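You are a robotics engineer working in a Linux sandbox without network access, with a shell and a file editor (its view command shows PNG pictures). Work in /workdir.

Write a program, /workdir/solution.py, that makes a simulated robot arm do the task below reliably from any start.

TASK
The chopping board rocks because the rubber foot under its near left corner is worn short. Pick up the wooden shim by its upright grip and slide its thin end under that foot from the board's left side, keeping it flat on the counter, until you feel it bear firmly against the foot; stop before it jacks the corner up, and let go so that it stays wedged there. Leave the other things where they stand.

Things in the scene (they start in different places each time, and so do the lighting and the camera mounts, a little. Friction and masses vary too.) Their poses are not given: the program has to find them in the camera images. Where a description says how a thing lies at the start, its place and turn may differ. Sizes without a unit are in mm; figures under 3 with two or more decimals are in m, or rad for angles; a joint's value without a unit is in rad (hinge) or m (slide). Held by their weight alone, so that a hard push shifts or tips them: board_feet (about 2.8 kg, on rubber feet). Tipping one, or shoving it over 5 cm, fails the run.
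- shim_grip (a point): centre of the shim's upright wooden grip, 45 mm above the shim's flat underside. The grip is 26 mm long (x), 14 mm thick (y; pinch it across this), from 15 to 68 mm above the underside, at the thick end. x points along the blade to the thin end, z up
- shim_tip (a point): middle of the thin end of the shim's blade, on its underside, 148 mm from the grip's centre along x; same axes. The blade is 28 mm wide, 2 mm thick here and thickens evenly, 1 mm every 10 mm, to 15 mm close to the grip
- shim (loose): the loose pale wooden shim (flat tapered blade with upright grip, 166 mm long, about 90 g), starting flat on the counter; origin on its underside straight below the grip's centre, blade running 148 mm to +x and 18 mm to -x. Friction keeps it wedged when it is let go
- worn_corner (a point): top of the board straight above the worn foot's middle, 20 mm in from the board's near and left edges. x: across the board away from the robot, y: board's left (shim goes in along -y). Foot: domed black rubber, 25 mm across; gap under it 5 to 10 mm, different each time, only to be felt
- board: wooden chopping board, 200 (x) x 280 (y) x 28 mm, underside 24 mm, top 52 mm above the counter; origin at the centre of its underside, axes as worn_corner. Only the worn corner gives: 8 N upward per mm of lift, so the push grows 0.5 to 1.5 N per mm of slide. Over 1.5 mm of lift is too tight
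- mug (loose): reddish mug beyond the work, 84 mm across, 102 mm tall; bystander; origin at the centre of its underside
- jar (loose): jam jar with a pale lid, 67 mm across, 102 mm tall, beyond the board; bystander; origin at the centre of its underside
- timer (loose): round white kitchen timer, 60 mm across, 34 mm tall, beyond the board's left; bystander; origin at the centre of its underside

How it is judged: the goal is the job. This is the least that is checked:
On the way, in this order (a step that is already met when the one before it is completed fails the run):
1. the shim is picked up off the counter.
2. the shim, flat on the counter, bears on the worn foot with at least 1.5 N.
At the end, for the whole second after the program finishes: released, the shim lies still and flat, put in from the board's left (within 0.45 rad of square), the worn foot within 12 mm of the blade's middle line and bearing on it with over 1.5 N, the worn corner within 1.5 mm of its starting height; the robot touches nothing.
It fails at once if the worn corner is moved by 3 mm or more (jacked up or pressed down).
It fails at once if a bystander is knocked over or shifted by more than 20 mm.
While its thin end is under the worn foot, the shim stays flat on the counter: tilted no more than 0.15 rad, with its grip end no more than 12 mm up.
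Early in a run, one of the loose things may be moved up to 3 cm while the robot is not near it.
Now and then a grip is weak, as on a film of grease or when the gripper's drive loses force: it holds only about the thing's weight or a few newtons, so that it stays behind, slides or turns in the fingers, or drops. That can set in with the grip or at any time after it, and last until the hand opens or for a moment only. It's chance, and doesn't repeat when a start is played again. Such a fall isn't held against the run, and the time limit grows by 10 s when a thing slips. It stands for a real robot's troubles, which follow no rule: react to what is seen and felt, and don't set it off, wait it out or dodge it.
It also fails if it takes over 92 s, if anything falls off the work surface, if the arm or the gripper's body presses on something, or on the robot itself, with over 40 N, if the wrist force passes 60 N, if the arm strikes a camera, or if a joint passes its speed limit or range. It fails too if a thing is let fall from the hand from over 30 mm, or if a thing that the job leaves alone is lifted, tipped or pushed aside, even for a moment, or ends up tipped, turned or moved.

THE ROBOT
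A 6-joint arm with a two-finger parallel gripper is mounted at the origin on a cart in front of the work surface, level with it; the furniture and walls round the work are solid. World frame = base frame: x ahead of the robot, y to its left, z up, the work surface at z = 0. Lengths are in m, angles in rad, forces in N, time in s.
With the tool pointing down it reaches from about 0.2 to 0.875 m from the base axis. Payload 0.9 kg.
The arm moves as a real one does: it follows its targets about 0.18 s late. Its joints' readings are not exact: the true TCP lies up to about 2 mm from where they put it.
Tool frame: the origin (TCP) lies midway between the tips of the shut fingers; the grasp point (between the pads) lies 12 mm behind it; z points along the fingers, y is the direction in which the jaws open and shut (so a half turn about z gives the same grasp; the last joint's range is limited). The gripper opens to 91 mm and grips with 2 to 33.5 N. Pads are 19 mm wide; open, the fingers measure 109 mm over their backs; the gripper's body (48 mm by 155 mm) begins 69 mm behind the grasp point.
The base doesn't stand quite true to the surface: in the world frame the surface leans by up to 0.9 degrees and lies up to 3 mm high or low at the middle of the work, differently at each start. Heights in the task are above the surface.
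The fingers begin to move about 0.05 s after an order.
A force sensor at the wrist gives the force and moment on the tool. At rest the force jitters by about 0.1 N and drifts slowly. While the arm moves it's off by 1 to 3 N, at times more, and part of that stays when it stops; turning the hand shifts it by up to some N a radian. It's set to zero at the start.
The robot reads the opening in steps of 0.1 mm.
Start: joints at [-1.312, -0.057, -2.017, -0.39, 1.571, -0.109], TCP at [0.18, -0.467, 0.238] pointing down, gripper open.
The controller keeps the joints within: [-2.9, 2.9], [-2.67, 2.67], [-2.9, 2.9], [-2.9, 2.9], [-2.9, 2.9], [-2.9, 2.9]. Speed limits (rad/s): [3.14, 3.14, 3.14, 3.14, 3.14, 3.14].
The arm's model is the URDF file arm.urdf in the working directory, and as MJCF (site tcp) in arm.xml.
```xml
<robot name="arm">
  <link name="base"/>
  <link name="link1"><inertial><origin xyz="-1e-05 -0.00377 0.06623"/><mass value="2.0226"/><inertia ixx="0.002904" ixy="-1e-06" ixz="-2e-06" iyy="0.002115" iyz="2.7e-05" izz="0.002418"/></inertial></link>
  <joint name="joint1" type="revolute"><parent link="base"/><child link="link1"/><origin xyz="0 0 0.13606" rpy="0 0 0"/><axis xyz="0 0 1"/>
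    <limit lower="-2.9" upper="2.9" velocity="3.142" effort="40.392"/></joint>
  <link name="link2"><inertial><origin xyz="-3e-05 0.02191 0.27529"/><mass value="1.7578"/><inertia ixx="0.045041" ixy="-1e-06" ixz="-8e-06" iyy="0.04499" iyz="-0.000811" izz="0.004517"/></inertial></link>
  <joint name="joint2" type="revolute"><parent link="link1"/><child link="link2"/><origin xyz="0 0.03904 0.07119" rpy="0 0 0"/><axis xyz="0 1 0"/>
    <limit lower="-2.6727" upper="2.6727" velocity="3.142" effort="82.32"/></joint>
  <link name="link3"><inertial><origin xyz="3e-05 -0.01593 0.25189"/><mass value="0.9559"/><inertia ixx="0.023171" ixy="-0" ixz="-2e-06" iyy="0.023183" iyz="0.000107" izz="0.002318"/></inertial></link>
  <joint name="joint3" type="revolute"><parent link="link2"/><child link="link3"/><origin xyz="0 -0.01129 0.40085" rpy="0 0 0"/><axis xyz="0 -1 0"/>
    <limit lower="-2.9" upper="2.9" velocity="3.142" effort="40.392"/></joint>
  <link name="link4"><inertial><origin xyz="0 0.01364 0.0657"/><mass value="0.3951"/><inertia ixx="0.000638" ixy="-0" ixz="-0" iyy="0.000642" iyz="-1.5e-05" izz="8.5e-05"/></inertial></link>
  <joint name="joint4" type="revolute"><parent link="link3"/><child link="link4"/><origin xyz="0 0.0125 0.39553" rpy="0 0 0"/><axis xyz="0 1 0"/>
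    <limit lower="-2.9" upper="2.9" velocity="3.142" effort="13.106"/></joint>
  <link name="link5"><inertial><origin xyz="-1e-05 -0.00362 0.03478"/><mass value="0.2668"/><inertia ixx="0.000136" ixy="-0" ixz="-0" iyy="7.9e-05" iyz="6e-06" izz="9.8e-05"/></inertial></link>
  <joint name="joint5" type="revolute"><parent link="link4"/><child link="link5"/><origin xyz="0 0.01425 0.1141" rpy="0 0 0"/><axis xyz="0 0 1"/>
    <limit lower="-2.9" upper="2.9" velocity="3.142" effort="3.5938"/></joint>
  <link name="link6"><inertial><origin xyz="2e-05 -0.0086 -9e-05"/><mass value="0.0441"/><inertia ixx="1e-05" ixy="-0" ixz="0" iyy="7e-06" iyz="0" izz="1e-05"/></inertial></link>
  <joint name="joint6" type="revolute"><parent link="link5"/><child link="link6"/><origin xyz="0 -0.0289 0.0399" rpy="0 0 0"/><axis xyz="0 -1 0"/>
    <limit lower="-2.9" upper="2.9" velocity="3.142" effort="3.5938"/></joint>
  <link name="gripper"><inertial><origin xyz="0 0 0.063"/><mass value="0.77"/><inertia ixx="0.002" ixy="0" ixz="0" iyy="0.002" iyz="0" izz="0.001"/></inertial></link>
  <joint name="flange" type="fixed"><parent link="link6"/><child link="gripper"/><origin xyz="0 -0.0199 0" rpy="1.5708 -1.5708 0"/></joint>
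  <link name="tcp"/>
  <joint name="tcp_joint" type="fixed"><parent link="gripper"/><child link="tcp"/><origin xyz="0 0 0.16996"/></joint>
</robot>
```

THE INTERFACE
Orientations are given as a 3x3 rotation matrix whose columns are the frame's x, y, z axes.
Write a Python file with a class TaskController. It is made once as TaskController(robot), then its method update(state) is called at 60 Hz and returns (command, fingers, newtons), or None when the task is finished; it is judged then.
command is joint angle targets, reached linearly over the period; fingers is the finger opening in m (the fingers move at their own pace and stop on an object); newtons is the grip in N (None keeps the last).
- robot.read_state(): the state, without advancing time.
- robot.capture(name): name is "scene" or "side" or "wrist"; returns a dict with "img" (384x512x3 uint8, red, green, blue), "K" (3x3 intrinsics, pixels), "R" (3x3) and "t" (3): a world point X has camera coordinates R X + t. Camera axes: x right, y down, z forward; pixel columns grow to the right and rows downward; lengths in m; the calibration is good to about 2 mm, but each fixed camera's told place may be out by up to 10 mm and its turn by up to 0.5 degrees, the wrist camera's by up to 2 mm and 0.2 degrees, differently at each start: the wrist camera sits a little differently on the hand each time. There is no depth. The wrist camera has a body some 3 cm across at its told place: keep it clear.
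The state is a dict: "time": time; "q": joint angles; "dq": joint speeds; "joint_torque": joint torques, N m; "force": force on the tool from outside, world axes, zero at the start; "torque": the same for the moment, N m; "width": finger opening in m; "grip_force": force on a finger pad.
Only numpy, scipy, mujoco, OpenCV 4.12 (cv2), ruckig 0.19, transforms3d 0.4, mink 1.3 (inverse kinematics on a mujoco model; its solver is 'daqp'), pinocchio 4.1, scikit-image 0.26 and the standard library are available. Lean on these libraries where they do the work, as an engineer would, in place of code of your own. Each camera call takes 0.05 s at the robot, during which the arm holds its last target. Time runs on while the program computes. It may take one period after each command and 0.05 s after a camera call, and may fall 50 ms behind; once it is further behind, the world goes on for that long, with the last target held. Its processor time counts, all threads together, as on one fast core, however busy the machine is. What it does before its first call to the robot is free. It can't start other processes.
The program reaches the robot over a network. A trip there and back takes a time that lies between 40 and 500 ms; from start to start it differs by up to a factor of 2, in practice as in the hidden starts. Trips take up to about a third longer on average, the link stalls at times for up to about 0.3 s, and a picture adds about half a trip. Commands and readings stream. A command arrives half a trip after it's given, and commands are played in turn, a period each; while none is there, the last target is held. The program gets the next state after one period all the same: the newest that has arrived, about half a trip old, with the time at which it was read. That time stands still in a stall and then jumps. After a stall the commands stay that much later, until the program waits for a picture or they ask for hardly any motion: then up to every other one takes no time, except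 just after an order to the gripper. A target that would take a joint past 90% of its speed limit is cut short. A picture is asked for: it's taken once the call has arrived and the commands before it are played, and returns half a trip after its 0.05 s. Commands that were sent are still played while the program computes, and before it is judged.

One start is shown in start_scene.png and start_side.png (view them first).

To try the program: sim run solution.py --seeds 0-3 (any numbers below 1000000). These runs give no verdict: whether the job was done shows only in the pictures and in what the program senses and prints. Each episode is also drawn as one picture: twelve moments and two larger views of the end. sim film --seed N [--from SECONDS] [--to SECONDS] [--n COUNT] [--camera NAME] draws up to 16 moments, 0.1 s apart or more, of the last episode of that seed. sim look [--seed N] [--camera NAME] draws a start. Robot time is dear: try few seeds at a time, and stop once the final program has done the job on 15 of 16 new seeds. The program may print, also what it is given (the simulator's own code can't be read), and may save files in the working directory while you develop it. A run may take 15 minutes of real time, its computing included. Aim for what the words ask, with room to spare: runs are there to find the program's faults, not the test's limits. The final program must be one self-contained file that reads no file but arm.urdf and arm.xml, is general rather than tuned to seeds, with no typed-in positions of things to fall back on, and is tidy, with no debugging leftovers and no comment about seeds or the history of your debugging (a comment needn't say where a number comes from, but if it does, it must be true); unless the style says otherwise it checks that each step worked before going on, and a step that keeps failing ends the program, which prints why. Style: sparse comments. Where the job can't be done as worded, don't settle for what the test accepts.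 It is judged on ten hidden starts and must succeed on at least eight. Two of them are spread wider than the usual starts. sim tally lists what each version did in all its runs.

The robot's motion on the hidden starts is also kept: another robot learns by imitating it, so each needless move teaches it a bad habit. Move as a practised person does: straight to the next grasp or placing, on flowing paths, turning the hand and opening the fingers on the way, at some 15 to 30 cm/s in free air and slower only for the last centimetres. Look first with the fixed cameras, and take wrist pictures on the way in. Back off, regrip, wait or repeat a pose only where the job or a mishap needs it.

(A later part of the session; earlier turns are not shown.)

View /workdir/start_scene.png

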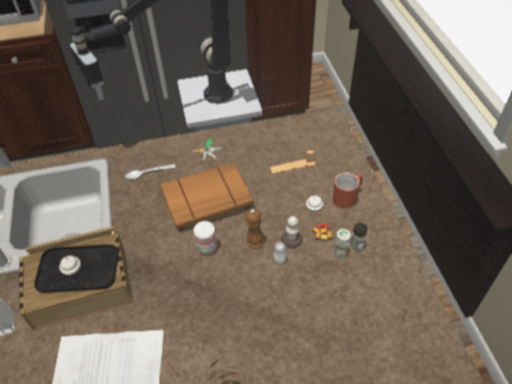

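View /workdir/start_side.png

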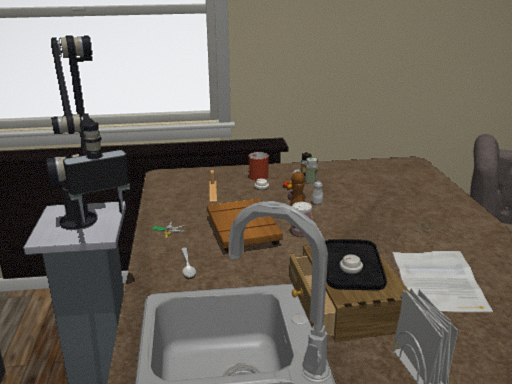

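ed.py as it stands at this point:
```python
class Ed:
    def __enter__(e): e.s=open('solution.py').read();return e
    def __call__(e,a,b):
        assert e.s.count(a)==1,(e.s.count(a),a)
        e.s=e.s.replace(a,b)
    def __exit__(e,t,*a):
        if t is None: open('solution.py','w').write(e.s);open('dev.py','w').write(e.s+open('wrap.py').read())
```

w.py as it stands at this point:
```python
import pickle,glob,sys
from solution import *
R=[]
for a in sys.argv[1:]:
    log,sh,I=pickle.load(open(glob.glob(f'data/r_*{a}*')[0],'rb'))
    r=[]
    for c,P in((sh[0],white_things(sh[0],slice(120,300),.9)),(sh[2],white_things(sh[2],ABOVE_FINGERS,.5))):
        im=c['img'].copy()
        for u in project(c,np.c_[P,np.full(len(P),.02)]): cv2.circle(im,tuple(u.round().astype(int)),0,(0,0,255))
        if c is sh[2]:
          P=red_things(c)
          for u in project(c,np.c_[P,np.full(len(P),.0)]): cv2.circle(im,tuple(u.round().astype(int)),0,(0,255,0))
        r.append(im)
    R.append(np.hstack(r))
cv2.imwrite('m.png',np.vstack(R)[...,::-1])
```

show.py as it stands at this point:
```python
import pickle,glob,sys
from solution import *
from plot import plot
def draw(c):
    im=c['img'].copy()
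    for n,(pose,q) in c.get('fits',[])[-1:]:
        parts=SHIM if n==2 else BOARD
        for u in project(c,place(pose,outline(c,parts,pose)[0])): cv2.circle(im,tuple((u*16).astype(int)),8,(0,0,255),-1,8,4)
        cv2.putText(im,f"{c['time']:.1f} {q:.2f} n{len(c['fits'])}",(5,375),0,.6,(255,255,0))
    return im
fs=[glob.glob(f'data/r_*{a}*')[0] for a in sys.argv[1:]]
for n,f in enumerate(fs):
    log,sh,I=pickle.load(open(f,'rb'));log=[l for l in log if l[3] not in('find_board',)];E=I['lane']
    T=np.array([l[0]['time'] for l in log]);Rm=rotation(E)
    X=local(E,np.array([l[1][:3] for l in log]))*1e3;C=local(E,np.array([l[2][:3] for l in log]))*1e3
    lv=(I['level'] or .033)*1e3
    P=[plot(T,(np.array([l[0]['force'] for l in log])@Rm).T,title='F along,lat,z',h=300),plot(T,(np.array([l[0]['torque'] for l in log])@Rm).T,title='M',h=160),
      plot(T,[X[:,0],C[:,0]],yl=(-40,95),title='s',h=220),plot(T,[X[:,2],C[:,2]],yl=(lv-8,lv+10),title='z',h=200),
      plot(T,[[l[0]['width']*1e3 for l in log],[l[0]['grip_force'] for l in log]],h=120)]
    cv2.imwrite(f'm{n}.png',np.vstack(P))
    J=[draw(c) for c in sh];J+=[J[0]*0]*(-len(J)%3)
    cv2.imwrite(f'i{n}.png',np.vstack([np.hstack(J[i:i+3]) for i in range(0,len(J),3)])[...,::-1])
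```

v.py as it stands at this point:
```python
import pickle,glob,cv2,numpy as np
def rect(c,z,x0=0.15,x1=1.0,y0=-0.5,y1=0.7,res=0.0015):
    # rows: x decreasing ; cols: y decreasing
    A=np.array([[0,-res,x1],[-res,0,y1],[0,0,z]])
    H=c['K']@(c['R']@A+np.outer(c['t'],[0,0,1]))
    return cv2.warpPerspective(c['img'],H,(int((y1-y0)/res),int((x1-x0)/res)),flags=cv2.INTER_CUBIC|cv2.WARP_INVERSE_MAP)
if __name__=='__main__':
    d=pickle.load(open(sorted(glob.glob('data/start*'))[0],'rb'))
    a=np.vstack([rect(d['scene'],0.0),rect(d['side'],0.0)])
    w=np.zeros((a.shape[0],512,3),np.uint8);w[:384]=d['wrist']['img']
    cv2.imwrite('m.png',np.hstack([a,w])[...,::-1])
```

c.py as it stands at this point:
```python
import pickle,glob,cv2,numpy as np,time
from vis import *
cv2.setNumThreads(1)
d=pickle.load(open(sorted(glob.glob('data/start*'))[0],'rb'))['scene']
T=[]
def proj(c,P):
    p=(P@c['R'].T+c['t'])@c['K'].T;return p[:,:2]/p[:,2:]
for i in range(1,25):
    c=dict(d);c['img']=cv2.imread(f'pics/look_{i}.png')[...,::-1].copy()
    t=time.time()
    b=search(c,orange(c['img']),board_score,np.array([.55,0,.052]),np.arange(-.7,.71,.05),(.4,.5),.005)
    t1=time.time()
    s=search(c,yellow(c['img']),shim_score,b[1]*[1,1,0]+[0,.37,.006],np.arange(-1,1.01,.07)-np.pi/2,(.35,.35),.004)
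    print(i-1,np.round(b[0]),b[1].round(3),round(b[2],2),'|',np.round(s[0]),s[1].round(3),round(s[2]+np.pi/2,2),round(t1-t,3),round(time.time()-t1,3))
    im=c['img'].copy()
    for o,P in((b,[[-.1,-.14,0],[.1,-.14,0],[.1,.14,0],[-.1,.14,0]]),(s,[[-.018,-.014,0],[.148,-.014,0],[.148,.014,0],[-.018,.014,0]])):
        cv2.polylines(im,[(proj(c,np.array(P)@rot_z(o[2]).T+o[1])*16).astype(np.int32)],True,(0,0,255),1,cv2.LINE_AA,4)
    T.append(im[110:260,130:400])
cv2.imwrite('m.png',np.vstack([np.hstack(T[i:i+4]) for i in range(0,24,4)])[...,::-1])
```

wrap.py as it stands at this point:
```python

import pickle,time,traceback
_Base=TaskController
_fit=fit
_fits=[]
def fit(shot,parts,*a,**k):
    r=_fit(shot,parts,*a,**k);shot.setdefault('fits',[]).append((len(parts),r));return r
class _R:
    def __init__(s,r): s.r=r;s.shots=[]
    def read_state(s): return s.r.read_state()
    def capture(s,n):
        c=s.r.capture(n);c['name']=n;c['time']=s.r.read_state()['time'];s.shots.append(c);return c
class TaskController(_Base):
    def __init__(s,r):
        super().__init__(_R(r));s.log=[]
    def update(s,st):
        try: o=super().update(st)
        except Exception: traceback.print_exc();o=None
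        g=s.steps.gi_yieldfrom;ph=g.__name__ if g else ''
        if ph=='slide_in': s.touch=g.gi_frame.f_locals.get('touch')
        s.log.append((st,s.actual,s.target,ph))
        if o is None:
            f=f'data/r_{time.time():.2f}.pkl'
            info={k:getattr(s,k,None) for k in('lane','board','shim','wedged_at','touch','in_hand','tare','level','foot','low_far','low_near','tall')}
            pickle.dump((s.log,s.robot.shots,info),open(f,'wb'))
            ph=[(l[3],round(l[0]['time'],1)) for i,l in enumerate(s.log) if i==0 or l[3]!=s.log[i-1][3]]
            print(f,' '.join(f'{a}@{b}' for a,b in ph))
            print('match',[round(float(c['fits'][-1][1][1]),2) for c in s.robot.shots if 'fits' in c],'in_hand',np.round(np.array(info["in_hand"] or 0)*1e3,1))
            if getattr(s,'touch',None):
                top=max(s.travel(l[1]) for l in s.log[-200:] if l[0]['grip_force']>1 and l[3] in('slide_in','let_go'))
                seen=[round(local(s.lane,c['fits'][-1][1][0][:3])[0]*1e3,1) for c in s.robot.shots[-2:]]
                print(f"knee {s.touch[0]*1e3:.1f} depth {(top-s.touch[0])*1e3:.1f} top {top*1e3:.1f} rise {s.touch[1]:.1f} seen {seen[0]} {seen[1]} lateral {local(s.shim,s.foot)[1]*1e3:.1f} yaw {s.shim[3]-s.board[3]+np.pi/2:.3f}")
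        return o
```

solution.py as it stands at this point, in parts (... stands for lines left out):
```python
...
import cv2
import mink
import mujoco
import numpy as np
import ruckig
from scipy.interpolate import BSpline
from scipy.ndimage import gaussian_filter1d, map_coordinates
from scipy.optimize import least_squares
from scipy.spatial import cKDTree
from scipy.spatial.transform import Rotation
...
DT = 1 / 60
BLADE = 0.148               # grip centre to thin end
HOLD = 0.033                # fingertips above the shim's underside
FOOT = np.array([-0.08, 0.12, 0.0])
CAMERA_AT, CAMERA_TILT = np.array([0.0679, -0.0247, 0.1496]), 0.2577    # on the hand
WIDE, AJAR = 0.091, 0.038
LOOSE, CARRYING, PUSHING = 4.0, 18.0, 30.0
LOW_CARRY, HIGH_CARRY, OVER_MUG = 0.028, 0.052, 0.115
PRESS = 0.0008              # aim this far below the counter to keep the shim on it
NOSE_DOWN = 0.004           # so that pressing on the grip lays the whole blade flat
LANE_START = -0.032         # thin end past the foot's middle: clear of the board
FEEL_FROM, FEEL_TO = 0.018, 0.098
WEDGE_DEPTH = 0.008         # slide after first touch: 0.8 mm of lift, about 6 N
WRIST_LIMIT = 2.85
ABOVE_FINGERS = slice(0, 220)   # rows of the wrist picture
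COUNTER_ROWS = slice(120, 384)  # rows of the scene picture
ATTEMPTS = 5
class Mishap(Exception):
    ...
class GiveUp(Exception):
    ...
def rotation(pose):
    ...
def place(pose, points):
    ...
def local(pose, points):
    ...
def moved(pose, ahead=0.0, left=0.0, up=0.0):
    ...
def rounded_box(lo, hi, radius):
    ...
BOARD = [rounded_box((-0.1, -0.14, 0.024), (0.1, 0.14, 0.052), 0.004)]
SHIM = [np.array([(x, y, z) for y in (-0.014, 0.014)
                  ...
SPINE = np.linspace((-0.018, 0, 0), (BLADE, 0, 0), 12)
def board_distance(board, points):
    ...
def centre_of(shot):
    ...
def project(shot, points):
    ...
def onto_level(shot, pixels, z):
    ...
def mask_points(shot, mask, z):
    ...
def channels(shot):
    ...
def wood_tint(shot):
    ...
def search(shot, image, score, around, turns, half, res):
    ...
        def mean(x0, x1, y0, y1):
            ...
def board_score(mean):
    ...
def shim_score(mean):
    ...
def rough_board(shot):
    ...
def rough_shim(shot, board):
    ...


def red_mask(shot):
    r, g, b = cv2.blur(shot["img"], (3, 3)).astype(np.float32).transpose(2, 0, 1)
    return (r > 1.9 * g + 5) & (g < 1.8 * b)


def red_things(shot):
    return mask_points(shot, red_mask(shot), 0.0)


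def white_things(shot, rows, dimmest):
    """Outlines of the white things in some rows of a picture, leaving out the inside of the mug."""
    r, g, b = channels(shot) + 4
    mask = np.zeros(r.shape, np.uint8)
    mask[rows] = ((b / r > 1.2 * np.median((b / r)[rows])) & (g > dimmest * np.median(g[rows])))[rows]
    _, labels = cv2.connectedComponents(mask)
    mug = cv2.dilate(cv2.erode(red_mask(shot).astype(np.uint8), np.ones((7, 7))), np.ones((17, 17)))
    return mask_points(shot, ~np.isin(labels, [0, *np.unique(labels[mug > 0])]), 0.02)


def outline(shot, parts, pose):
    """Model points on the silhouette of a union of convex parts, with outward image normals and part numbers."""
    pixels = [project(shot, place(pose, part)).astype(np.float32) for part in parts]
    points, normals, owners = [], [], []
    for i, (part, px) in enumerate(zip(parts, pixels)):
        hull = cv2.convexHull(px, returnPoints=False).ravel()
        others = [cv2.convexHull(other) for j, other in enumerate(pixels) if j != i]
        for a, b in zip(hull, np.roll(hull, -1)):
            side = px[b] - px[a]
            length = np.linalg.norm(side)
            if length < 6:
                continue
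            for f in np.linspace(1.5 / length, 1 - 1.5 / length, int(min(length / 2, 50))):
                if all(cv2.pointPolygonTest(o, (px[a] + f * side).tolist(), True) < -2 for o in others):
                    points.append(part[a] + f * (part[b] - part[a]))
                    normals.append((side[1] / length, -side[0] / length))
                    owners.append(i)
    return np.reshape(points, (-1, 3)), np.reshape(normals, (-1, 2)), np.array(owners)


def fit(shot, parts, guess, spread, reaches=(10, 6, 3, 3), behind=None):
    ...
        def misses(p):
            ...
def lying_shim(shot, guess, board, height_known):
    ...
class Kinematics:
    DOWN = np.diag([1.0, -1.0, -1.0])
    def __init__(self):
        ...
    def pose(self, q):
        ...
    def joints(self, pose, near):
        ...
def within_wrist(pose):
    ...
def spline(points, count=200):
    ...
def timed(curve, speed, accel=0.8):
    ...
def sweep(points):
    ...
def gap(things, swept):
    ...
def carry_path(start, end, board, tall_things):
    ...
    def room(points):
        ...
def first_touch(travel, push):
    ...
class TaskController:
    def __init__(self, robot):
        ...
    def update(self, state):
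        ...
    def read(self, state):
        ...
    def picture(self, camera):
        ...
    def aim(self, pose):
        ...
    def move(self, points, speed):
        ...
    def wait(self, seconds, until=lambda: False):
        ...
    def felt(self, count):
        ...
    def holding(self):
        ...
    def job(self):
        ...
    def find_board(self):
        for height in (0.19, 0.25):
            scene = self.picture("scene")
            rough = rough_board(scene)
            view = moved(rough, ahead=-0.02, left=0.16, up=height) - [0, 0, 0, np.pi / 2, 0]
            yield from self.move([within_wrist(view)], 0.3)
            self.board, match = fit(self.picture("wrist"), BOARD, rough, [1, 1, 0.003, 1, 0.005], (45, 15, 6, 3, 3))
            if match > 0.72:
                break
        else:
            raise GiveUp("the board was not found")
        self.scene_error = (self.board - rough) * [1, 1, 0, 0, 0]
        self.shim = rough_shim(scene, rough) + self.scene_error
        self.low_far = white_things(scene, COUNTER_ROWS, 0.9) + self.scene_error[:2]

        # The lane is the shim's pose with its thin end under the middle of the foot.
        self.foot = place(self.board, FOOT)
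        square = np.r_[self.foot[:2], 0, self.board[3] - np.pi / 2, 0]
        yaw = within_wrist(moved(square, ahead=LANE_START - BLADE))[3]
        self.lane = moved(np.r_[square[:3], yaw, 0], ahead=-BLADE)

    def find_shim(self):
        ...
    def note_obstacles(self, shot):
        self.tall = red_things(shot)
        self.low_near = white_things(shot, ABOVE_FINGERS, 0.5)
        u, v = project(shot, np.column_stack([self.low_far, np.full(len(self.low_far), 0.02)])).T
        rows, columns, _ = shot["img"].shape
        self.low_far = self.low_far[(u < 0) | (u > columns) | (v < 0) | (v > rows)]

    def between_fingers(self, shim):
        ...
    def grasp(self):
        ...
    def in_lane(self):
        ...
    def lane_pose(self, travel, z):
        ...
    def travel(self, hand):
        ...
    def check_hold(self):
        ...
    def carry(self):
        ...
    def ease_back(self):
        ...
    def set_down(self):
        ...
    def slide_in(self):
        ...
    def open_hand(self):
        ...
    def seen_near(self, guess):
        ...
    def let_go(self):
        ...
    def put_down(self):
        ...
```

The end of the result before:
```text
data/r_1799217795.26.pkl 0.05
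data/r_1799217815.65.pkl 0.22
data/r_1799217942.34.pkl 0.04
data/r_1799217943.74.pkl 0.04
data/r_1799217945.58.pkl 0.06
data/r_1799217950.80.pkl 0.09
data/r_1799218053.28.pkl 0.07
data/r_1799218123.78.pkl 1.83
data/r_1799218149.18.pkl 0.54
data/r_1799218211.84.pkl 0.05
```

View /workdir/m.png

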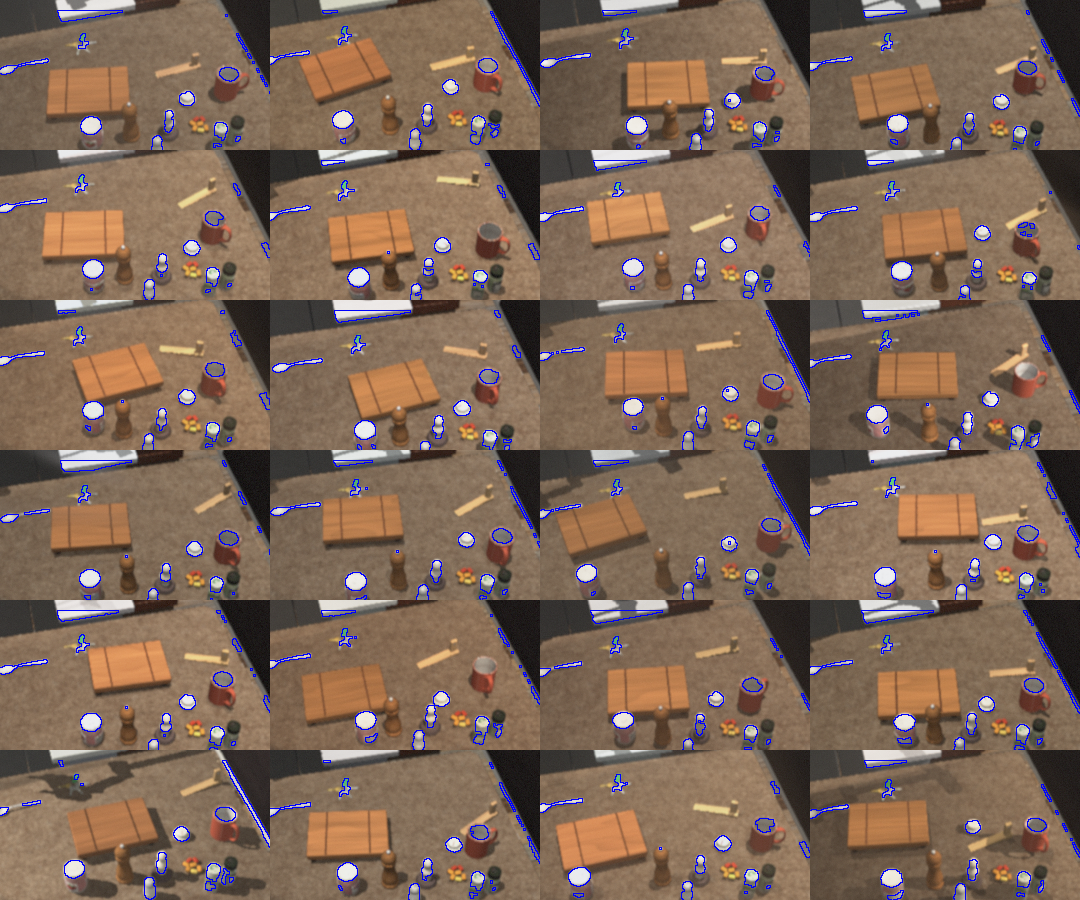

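```bash
cd /workdir; python - <<'E'
from ed import Ed
with Ed() as rep:
  rep('''    r, g, b = cv2.blur(shot["img"], (3, 3)).astype(np.float32).transpose(2, 0, 1)
    return (r > 1.9 * g + 5) & (g < 1.8 * b)
''','''    r, g, _ = channels(shot)
    red = (r > 1.6 * g + 5) & (cv2.blur(wood_tint(shot), (3, 3)) < -0.03)
    return cv2.morphologyEx(red.astype(np.uint8), cv2.MORPH_OPEN, np.ones((5, 5)))
''')
  rep("cv2.dilate(cv2.erode(red_mask(shot).astype(np.uint8), np.ones((7, 7))), np.ones((17, 17)))","cv2.dilate(red_mask(shot), np.ones((11, 11)))")
  rep('''        rows, columns, _ = shot["img"].shape
        self.low_far = self.low_far[(u < 0) | (u > columns) | (v < 0) | (v > rows)]''','''        self.low_far = self.low_far[(u < 0) | (u > shot["img"].shape[1]) | (v < 0) | (v > ABOVE_FINGERS.stop)]''')
E
cat > w2.py <<'E'
import pickle,glob
from solution import *
d=pickle.load(open(sorted(glob.glob('data/start*'))[0],'rb'))['scene'];T=[]
for i in range(1,25):
    c=dict(d);c['img']=cv2.imread(f'pics/look_{i}.png')[...,::-1].copy();im=c['img'].copy()
    P=white_things(c,COUNTER_ROWS,.9)
    im[red_mask(c)>0]=(0,255,0)
    for u in project(c,np.c_[P,np.full(len(P),.02)]): cv2.circle(im,tuple(u.round().astype(int)),0,(0,0,255))
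    T.append(im[110:260,130:400])
cv2.imwrite('m2.png',np.vstack([np.hstack(T[i:i+4]) for i in range(0,24,4)])[...,::-1])
E
python w2.py; python w.py 7950.80 7945.58 8053.28
```

View /workdir/m2.png

View /workdir/m.png

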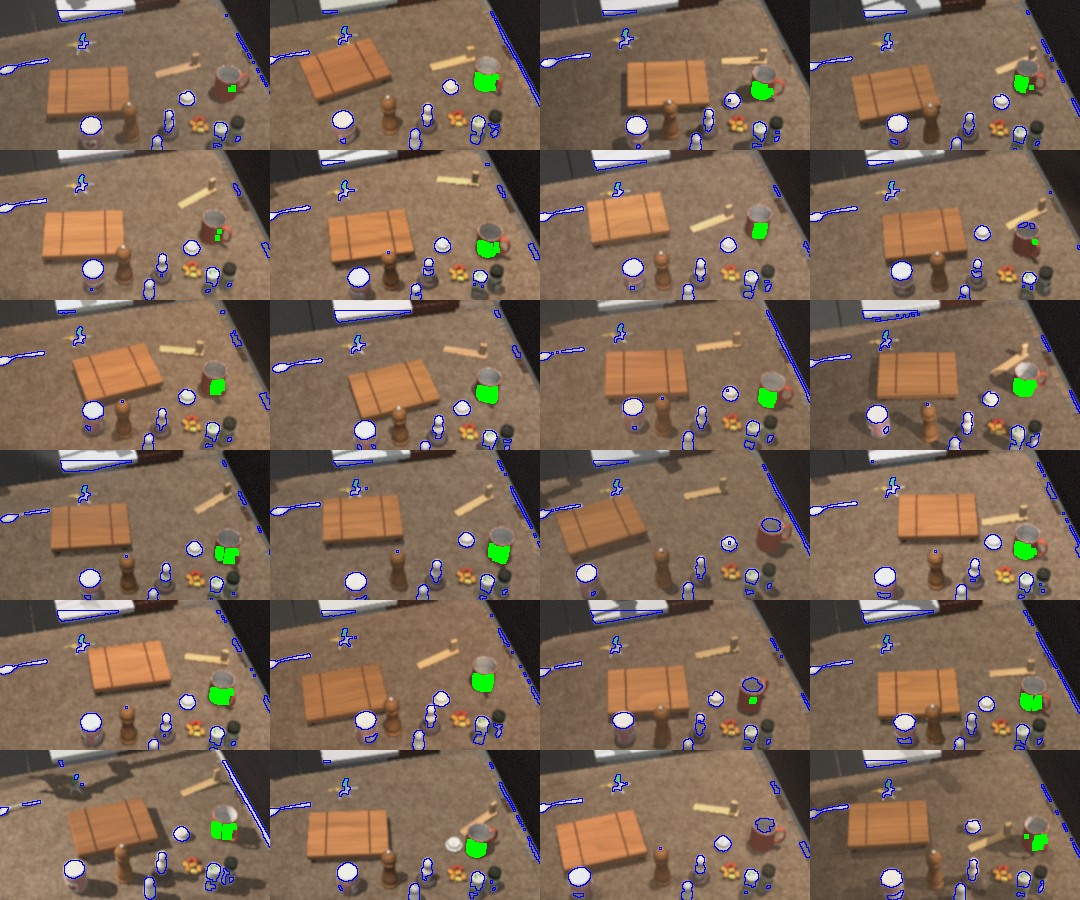

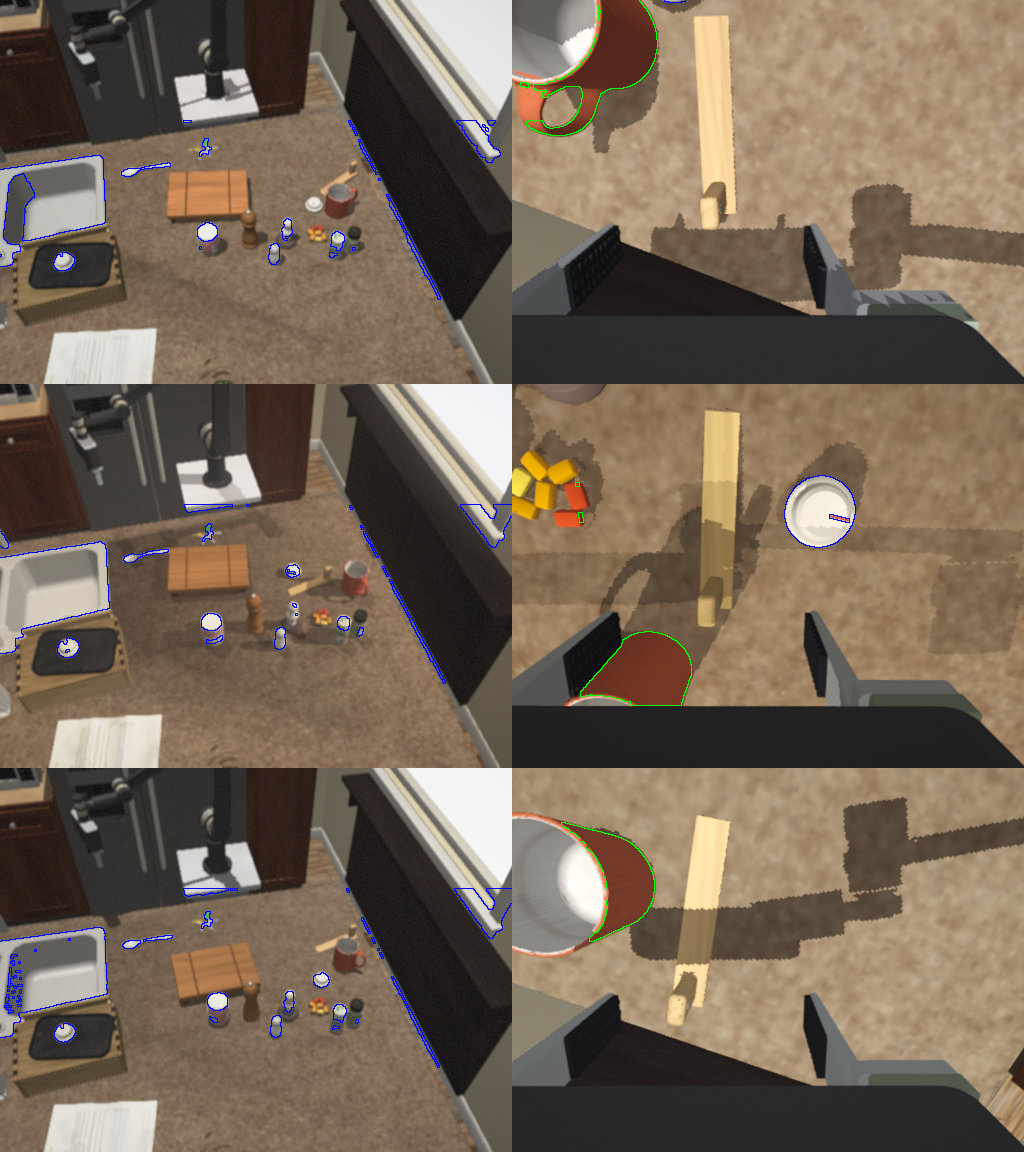

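```bash
cd /workdir; python - <<'E'
from ed import Ed
with Ed() as rep:
  a=rep.s.index('def red_things');b=rep.s.index('def outline')
  rep.s=rep.s[:a]+'''def white_mask(shot, rows, dimmest):
    r, g, b = channels(shot) + 4
    mask = np.zeros(r.shape, np.uint8)
    mask[rows] = ((b / r > 1.2 * np.median((b / r)[rows])) & (g > dimmest * np.median(g[rows])))[rows]
    return mask


def white_things(scene):
    """Outlines of the white things in a scene picture, less the mug's inside, which shows just above its red."""
    _, labels = cv2.connectedComponents(white_mask(scene, COUNTER_ROWS, 0.9))
    above_red = cv2.dilate(red_mask(scene), np.ones((10, 1)), anchor=(0, 0))
    return mask_points(scene, ~np.isin(labels, [0, *np.unique(labels[above_red > 0])]), 0.02)


'''+rep.s[b:]
  rep("white_things(scene, COUNTER_ROWS, 0.9)","white_things(scene)")
  rep("red_things(shot)","mask_points(shot, red_mask(shot), 0.0)")
  rep("white_things(shot, ABOVE_FINGERS, 0.5)","mask_points(shot, white_mask(shot, ABOVE_FINGERS, 0.5), 0.02)")
E
sed -i 's/white_things(c,COUNTER_ROWS,.9)/white_things(c)/' w2.py; python w2.py
mk(){ (cat dev.py; echo "MODE='$1';KNEE=$2"; cat fault.py) > t_$1.py; }; mk ramp 0.053; mk land 0; mk carry 0
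sim run t_ramp.py --seeds 20; sim run t_land.py --seeds 5; sim run t_carry.py --seeds 15
```

View /workdir/m2.png

```text
seed 20: ran (28.43 s, 0.24 s of it while the program computed)
  peaks (forces smoothed over 0.04 s; joint_speed as a share of its limit): {'wrist_N': 7.87, 'joint_speed': 0.29}
  printed:
    fault at 15.5333
    At 15.8 s the shim slipped while sliding; trying again
    data/r_1799218385.95.pkl find_board@0.0 find_shim@3.3 grasp@5.4 carry@7.4 set_down@8.6 slide_in@10.2 put_down@15.8 grasp@16.2 ease_back@17.6 slide_in@18.5 let_go@24.8 @26.6
    match [0.99, 0.93, 0.84, 0.98, 0.97, 0.94] in_hand [0. 0.]
    knee 52.6 depth 11.4 top 64.0 rise 3.5 seen 60.0 59.8 lateral -0.2 yaw 0.013
seed 20 drawn, picture: /workdir/pics/film_21_20.png
1 run
seed 5: ran (28.92 s, 0.55 s of it while the program computed)
  peaks (forces smoothed over 0.04 s; joint_speed as a share of its limit): {'wrist_N': 7.58, 'joint_speed': 0.28}
  printed:
    At 10.5 s the shim slipped in the fingers; trying again
    fault at 14.0
    At 16.8 s the shim slipped while sliding; trying again
    data/r_1799218418.10.pkl find_board@0.0 find_shim@3.3 grasp@5.6 carry@8.2 put_down@9.9 grasp@11.8 carry@13.4 set_down@14.0 put_down@16.8 grasp@17.3 ease_back@19.0 set_down@19.2 slide_in@20.0 let_go@25.2 @26.8
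    match [1.0, 0.0, 0.97, 0.98, 0.97, 0.98, 0.96, 0.94] in_hand [0. 0.]
    knee 34.9 depth 10.8 top 45.7 rise 3.8 seen 43.3 43.8 lateral 1.4 yaw 0.007
seed 5 drawn, picture: /workdir/pics/film_22_5.png
1 run
seed 15: ran (24.02 s, 0.21 s of it while the program computed)
  peaks (forces smoothed over 0.04 s; joint_speed as a share of its limit): {'wrist_N': 7.74, 'joint_speed': 0.32}
  printed:
    fault at 7.875
    At 10.4 s the shim slipped while sliding; trying again
    data/r_1799218446.43.pkl find_board@0.0 find_shim@3.5 grasp@5.0 carry@7.3 set_down@8.2 put_down@10.4 grasp@10.9 ease_back@12.4 set_down@12.6 slide_in@13.3 let_go@20.6 @22.1
    match [1.0, 0.91, 0.73, 0.98, 0.95, 0.96] in_hand [0. 0.]
    knee 61.7 depth 11.7 top 73.4 rise 3.1 seen 70.8 70.0 lateral -0.6 yaw 0.001
seed 15 drawn, picture: /workdir/pics/film_23_15.png
1 run
```

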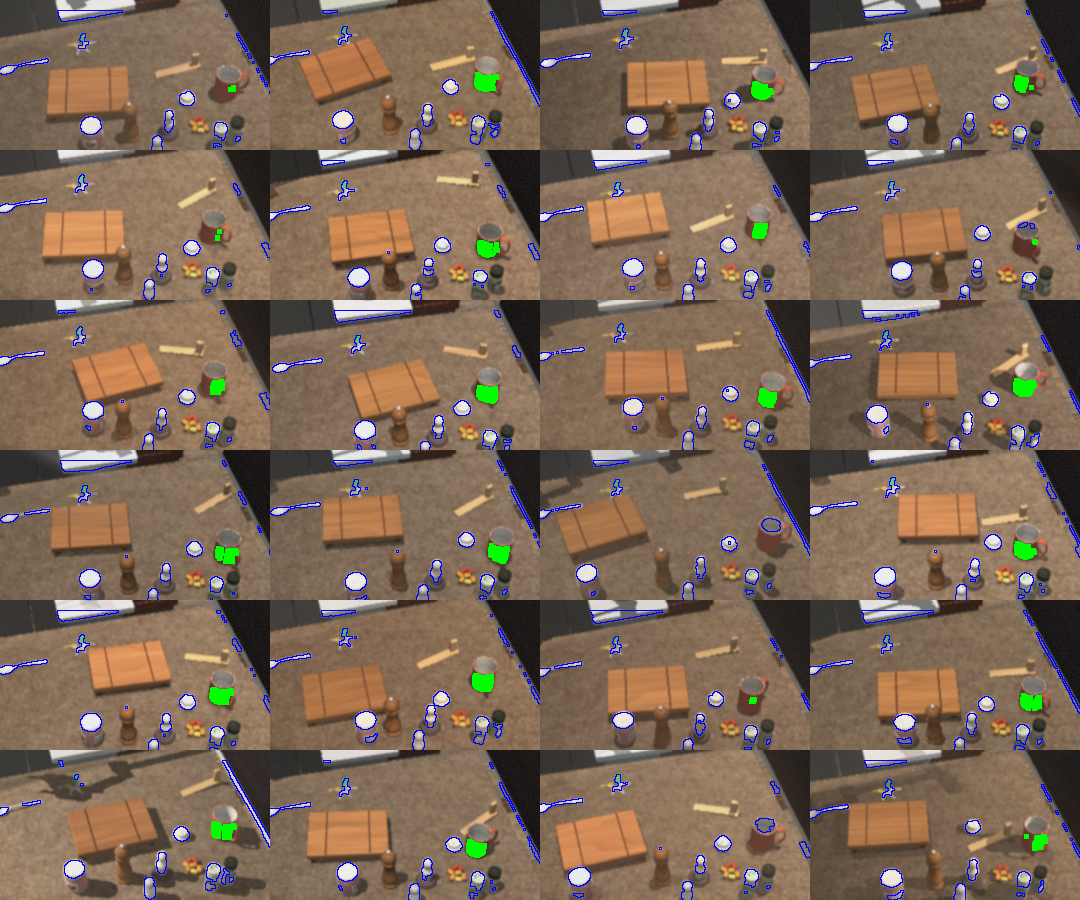

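```bash
cd /workdir; sed -i 's/s.log.append((st,/s.log.append((s.state,/' wrap.py; python show.py 8418.10 8385.95 8446.43
```

View /workdir/i0.png

View /workdir/m0.png

View /workdir/m1.png

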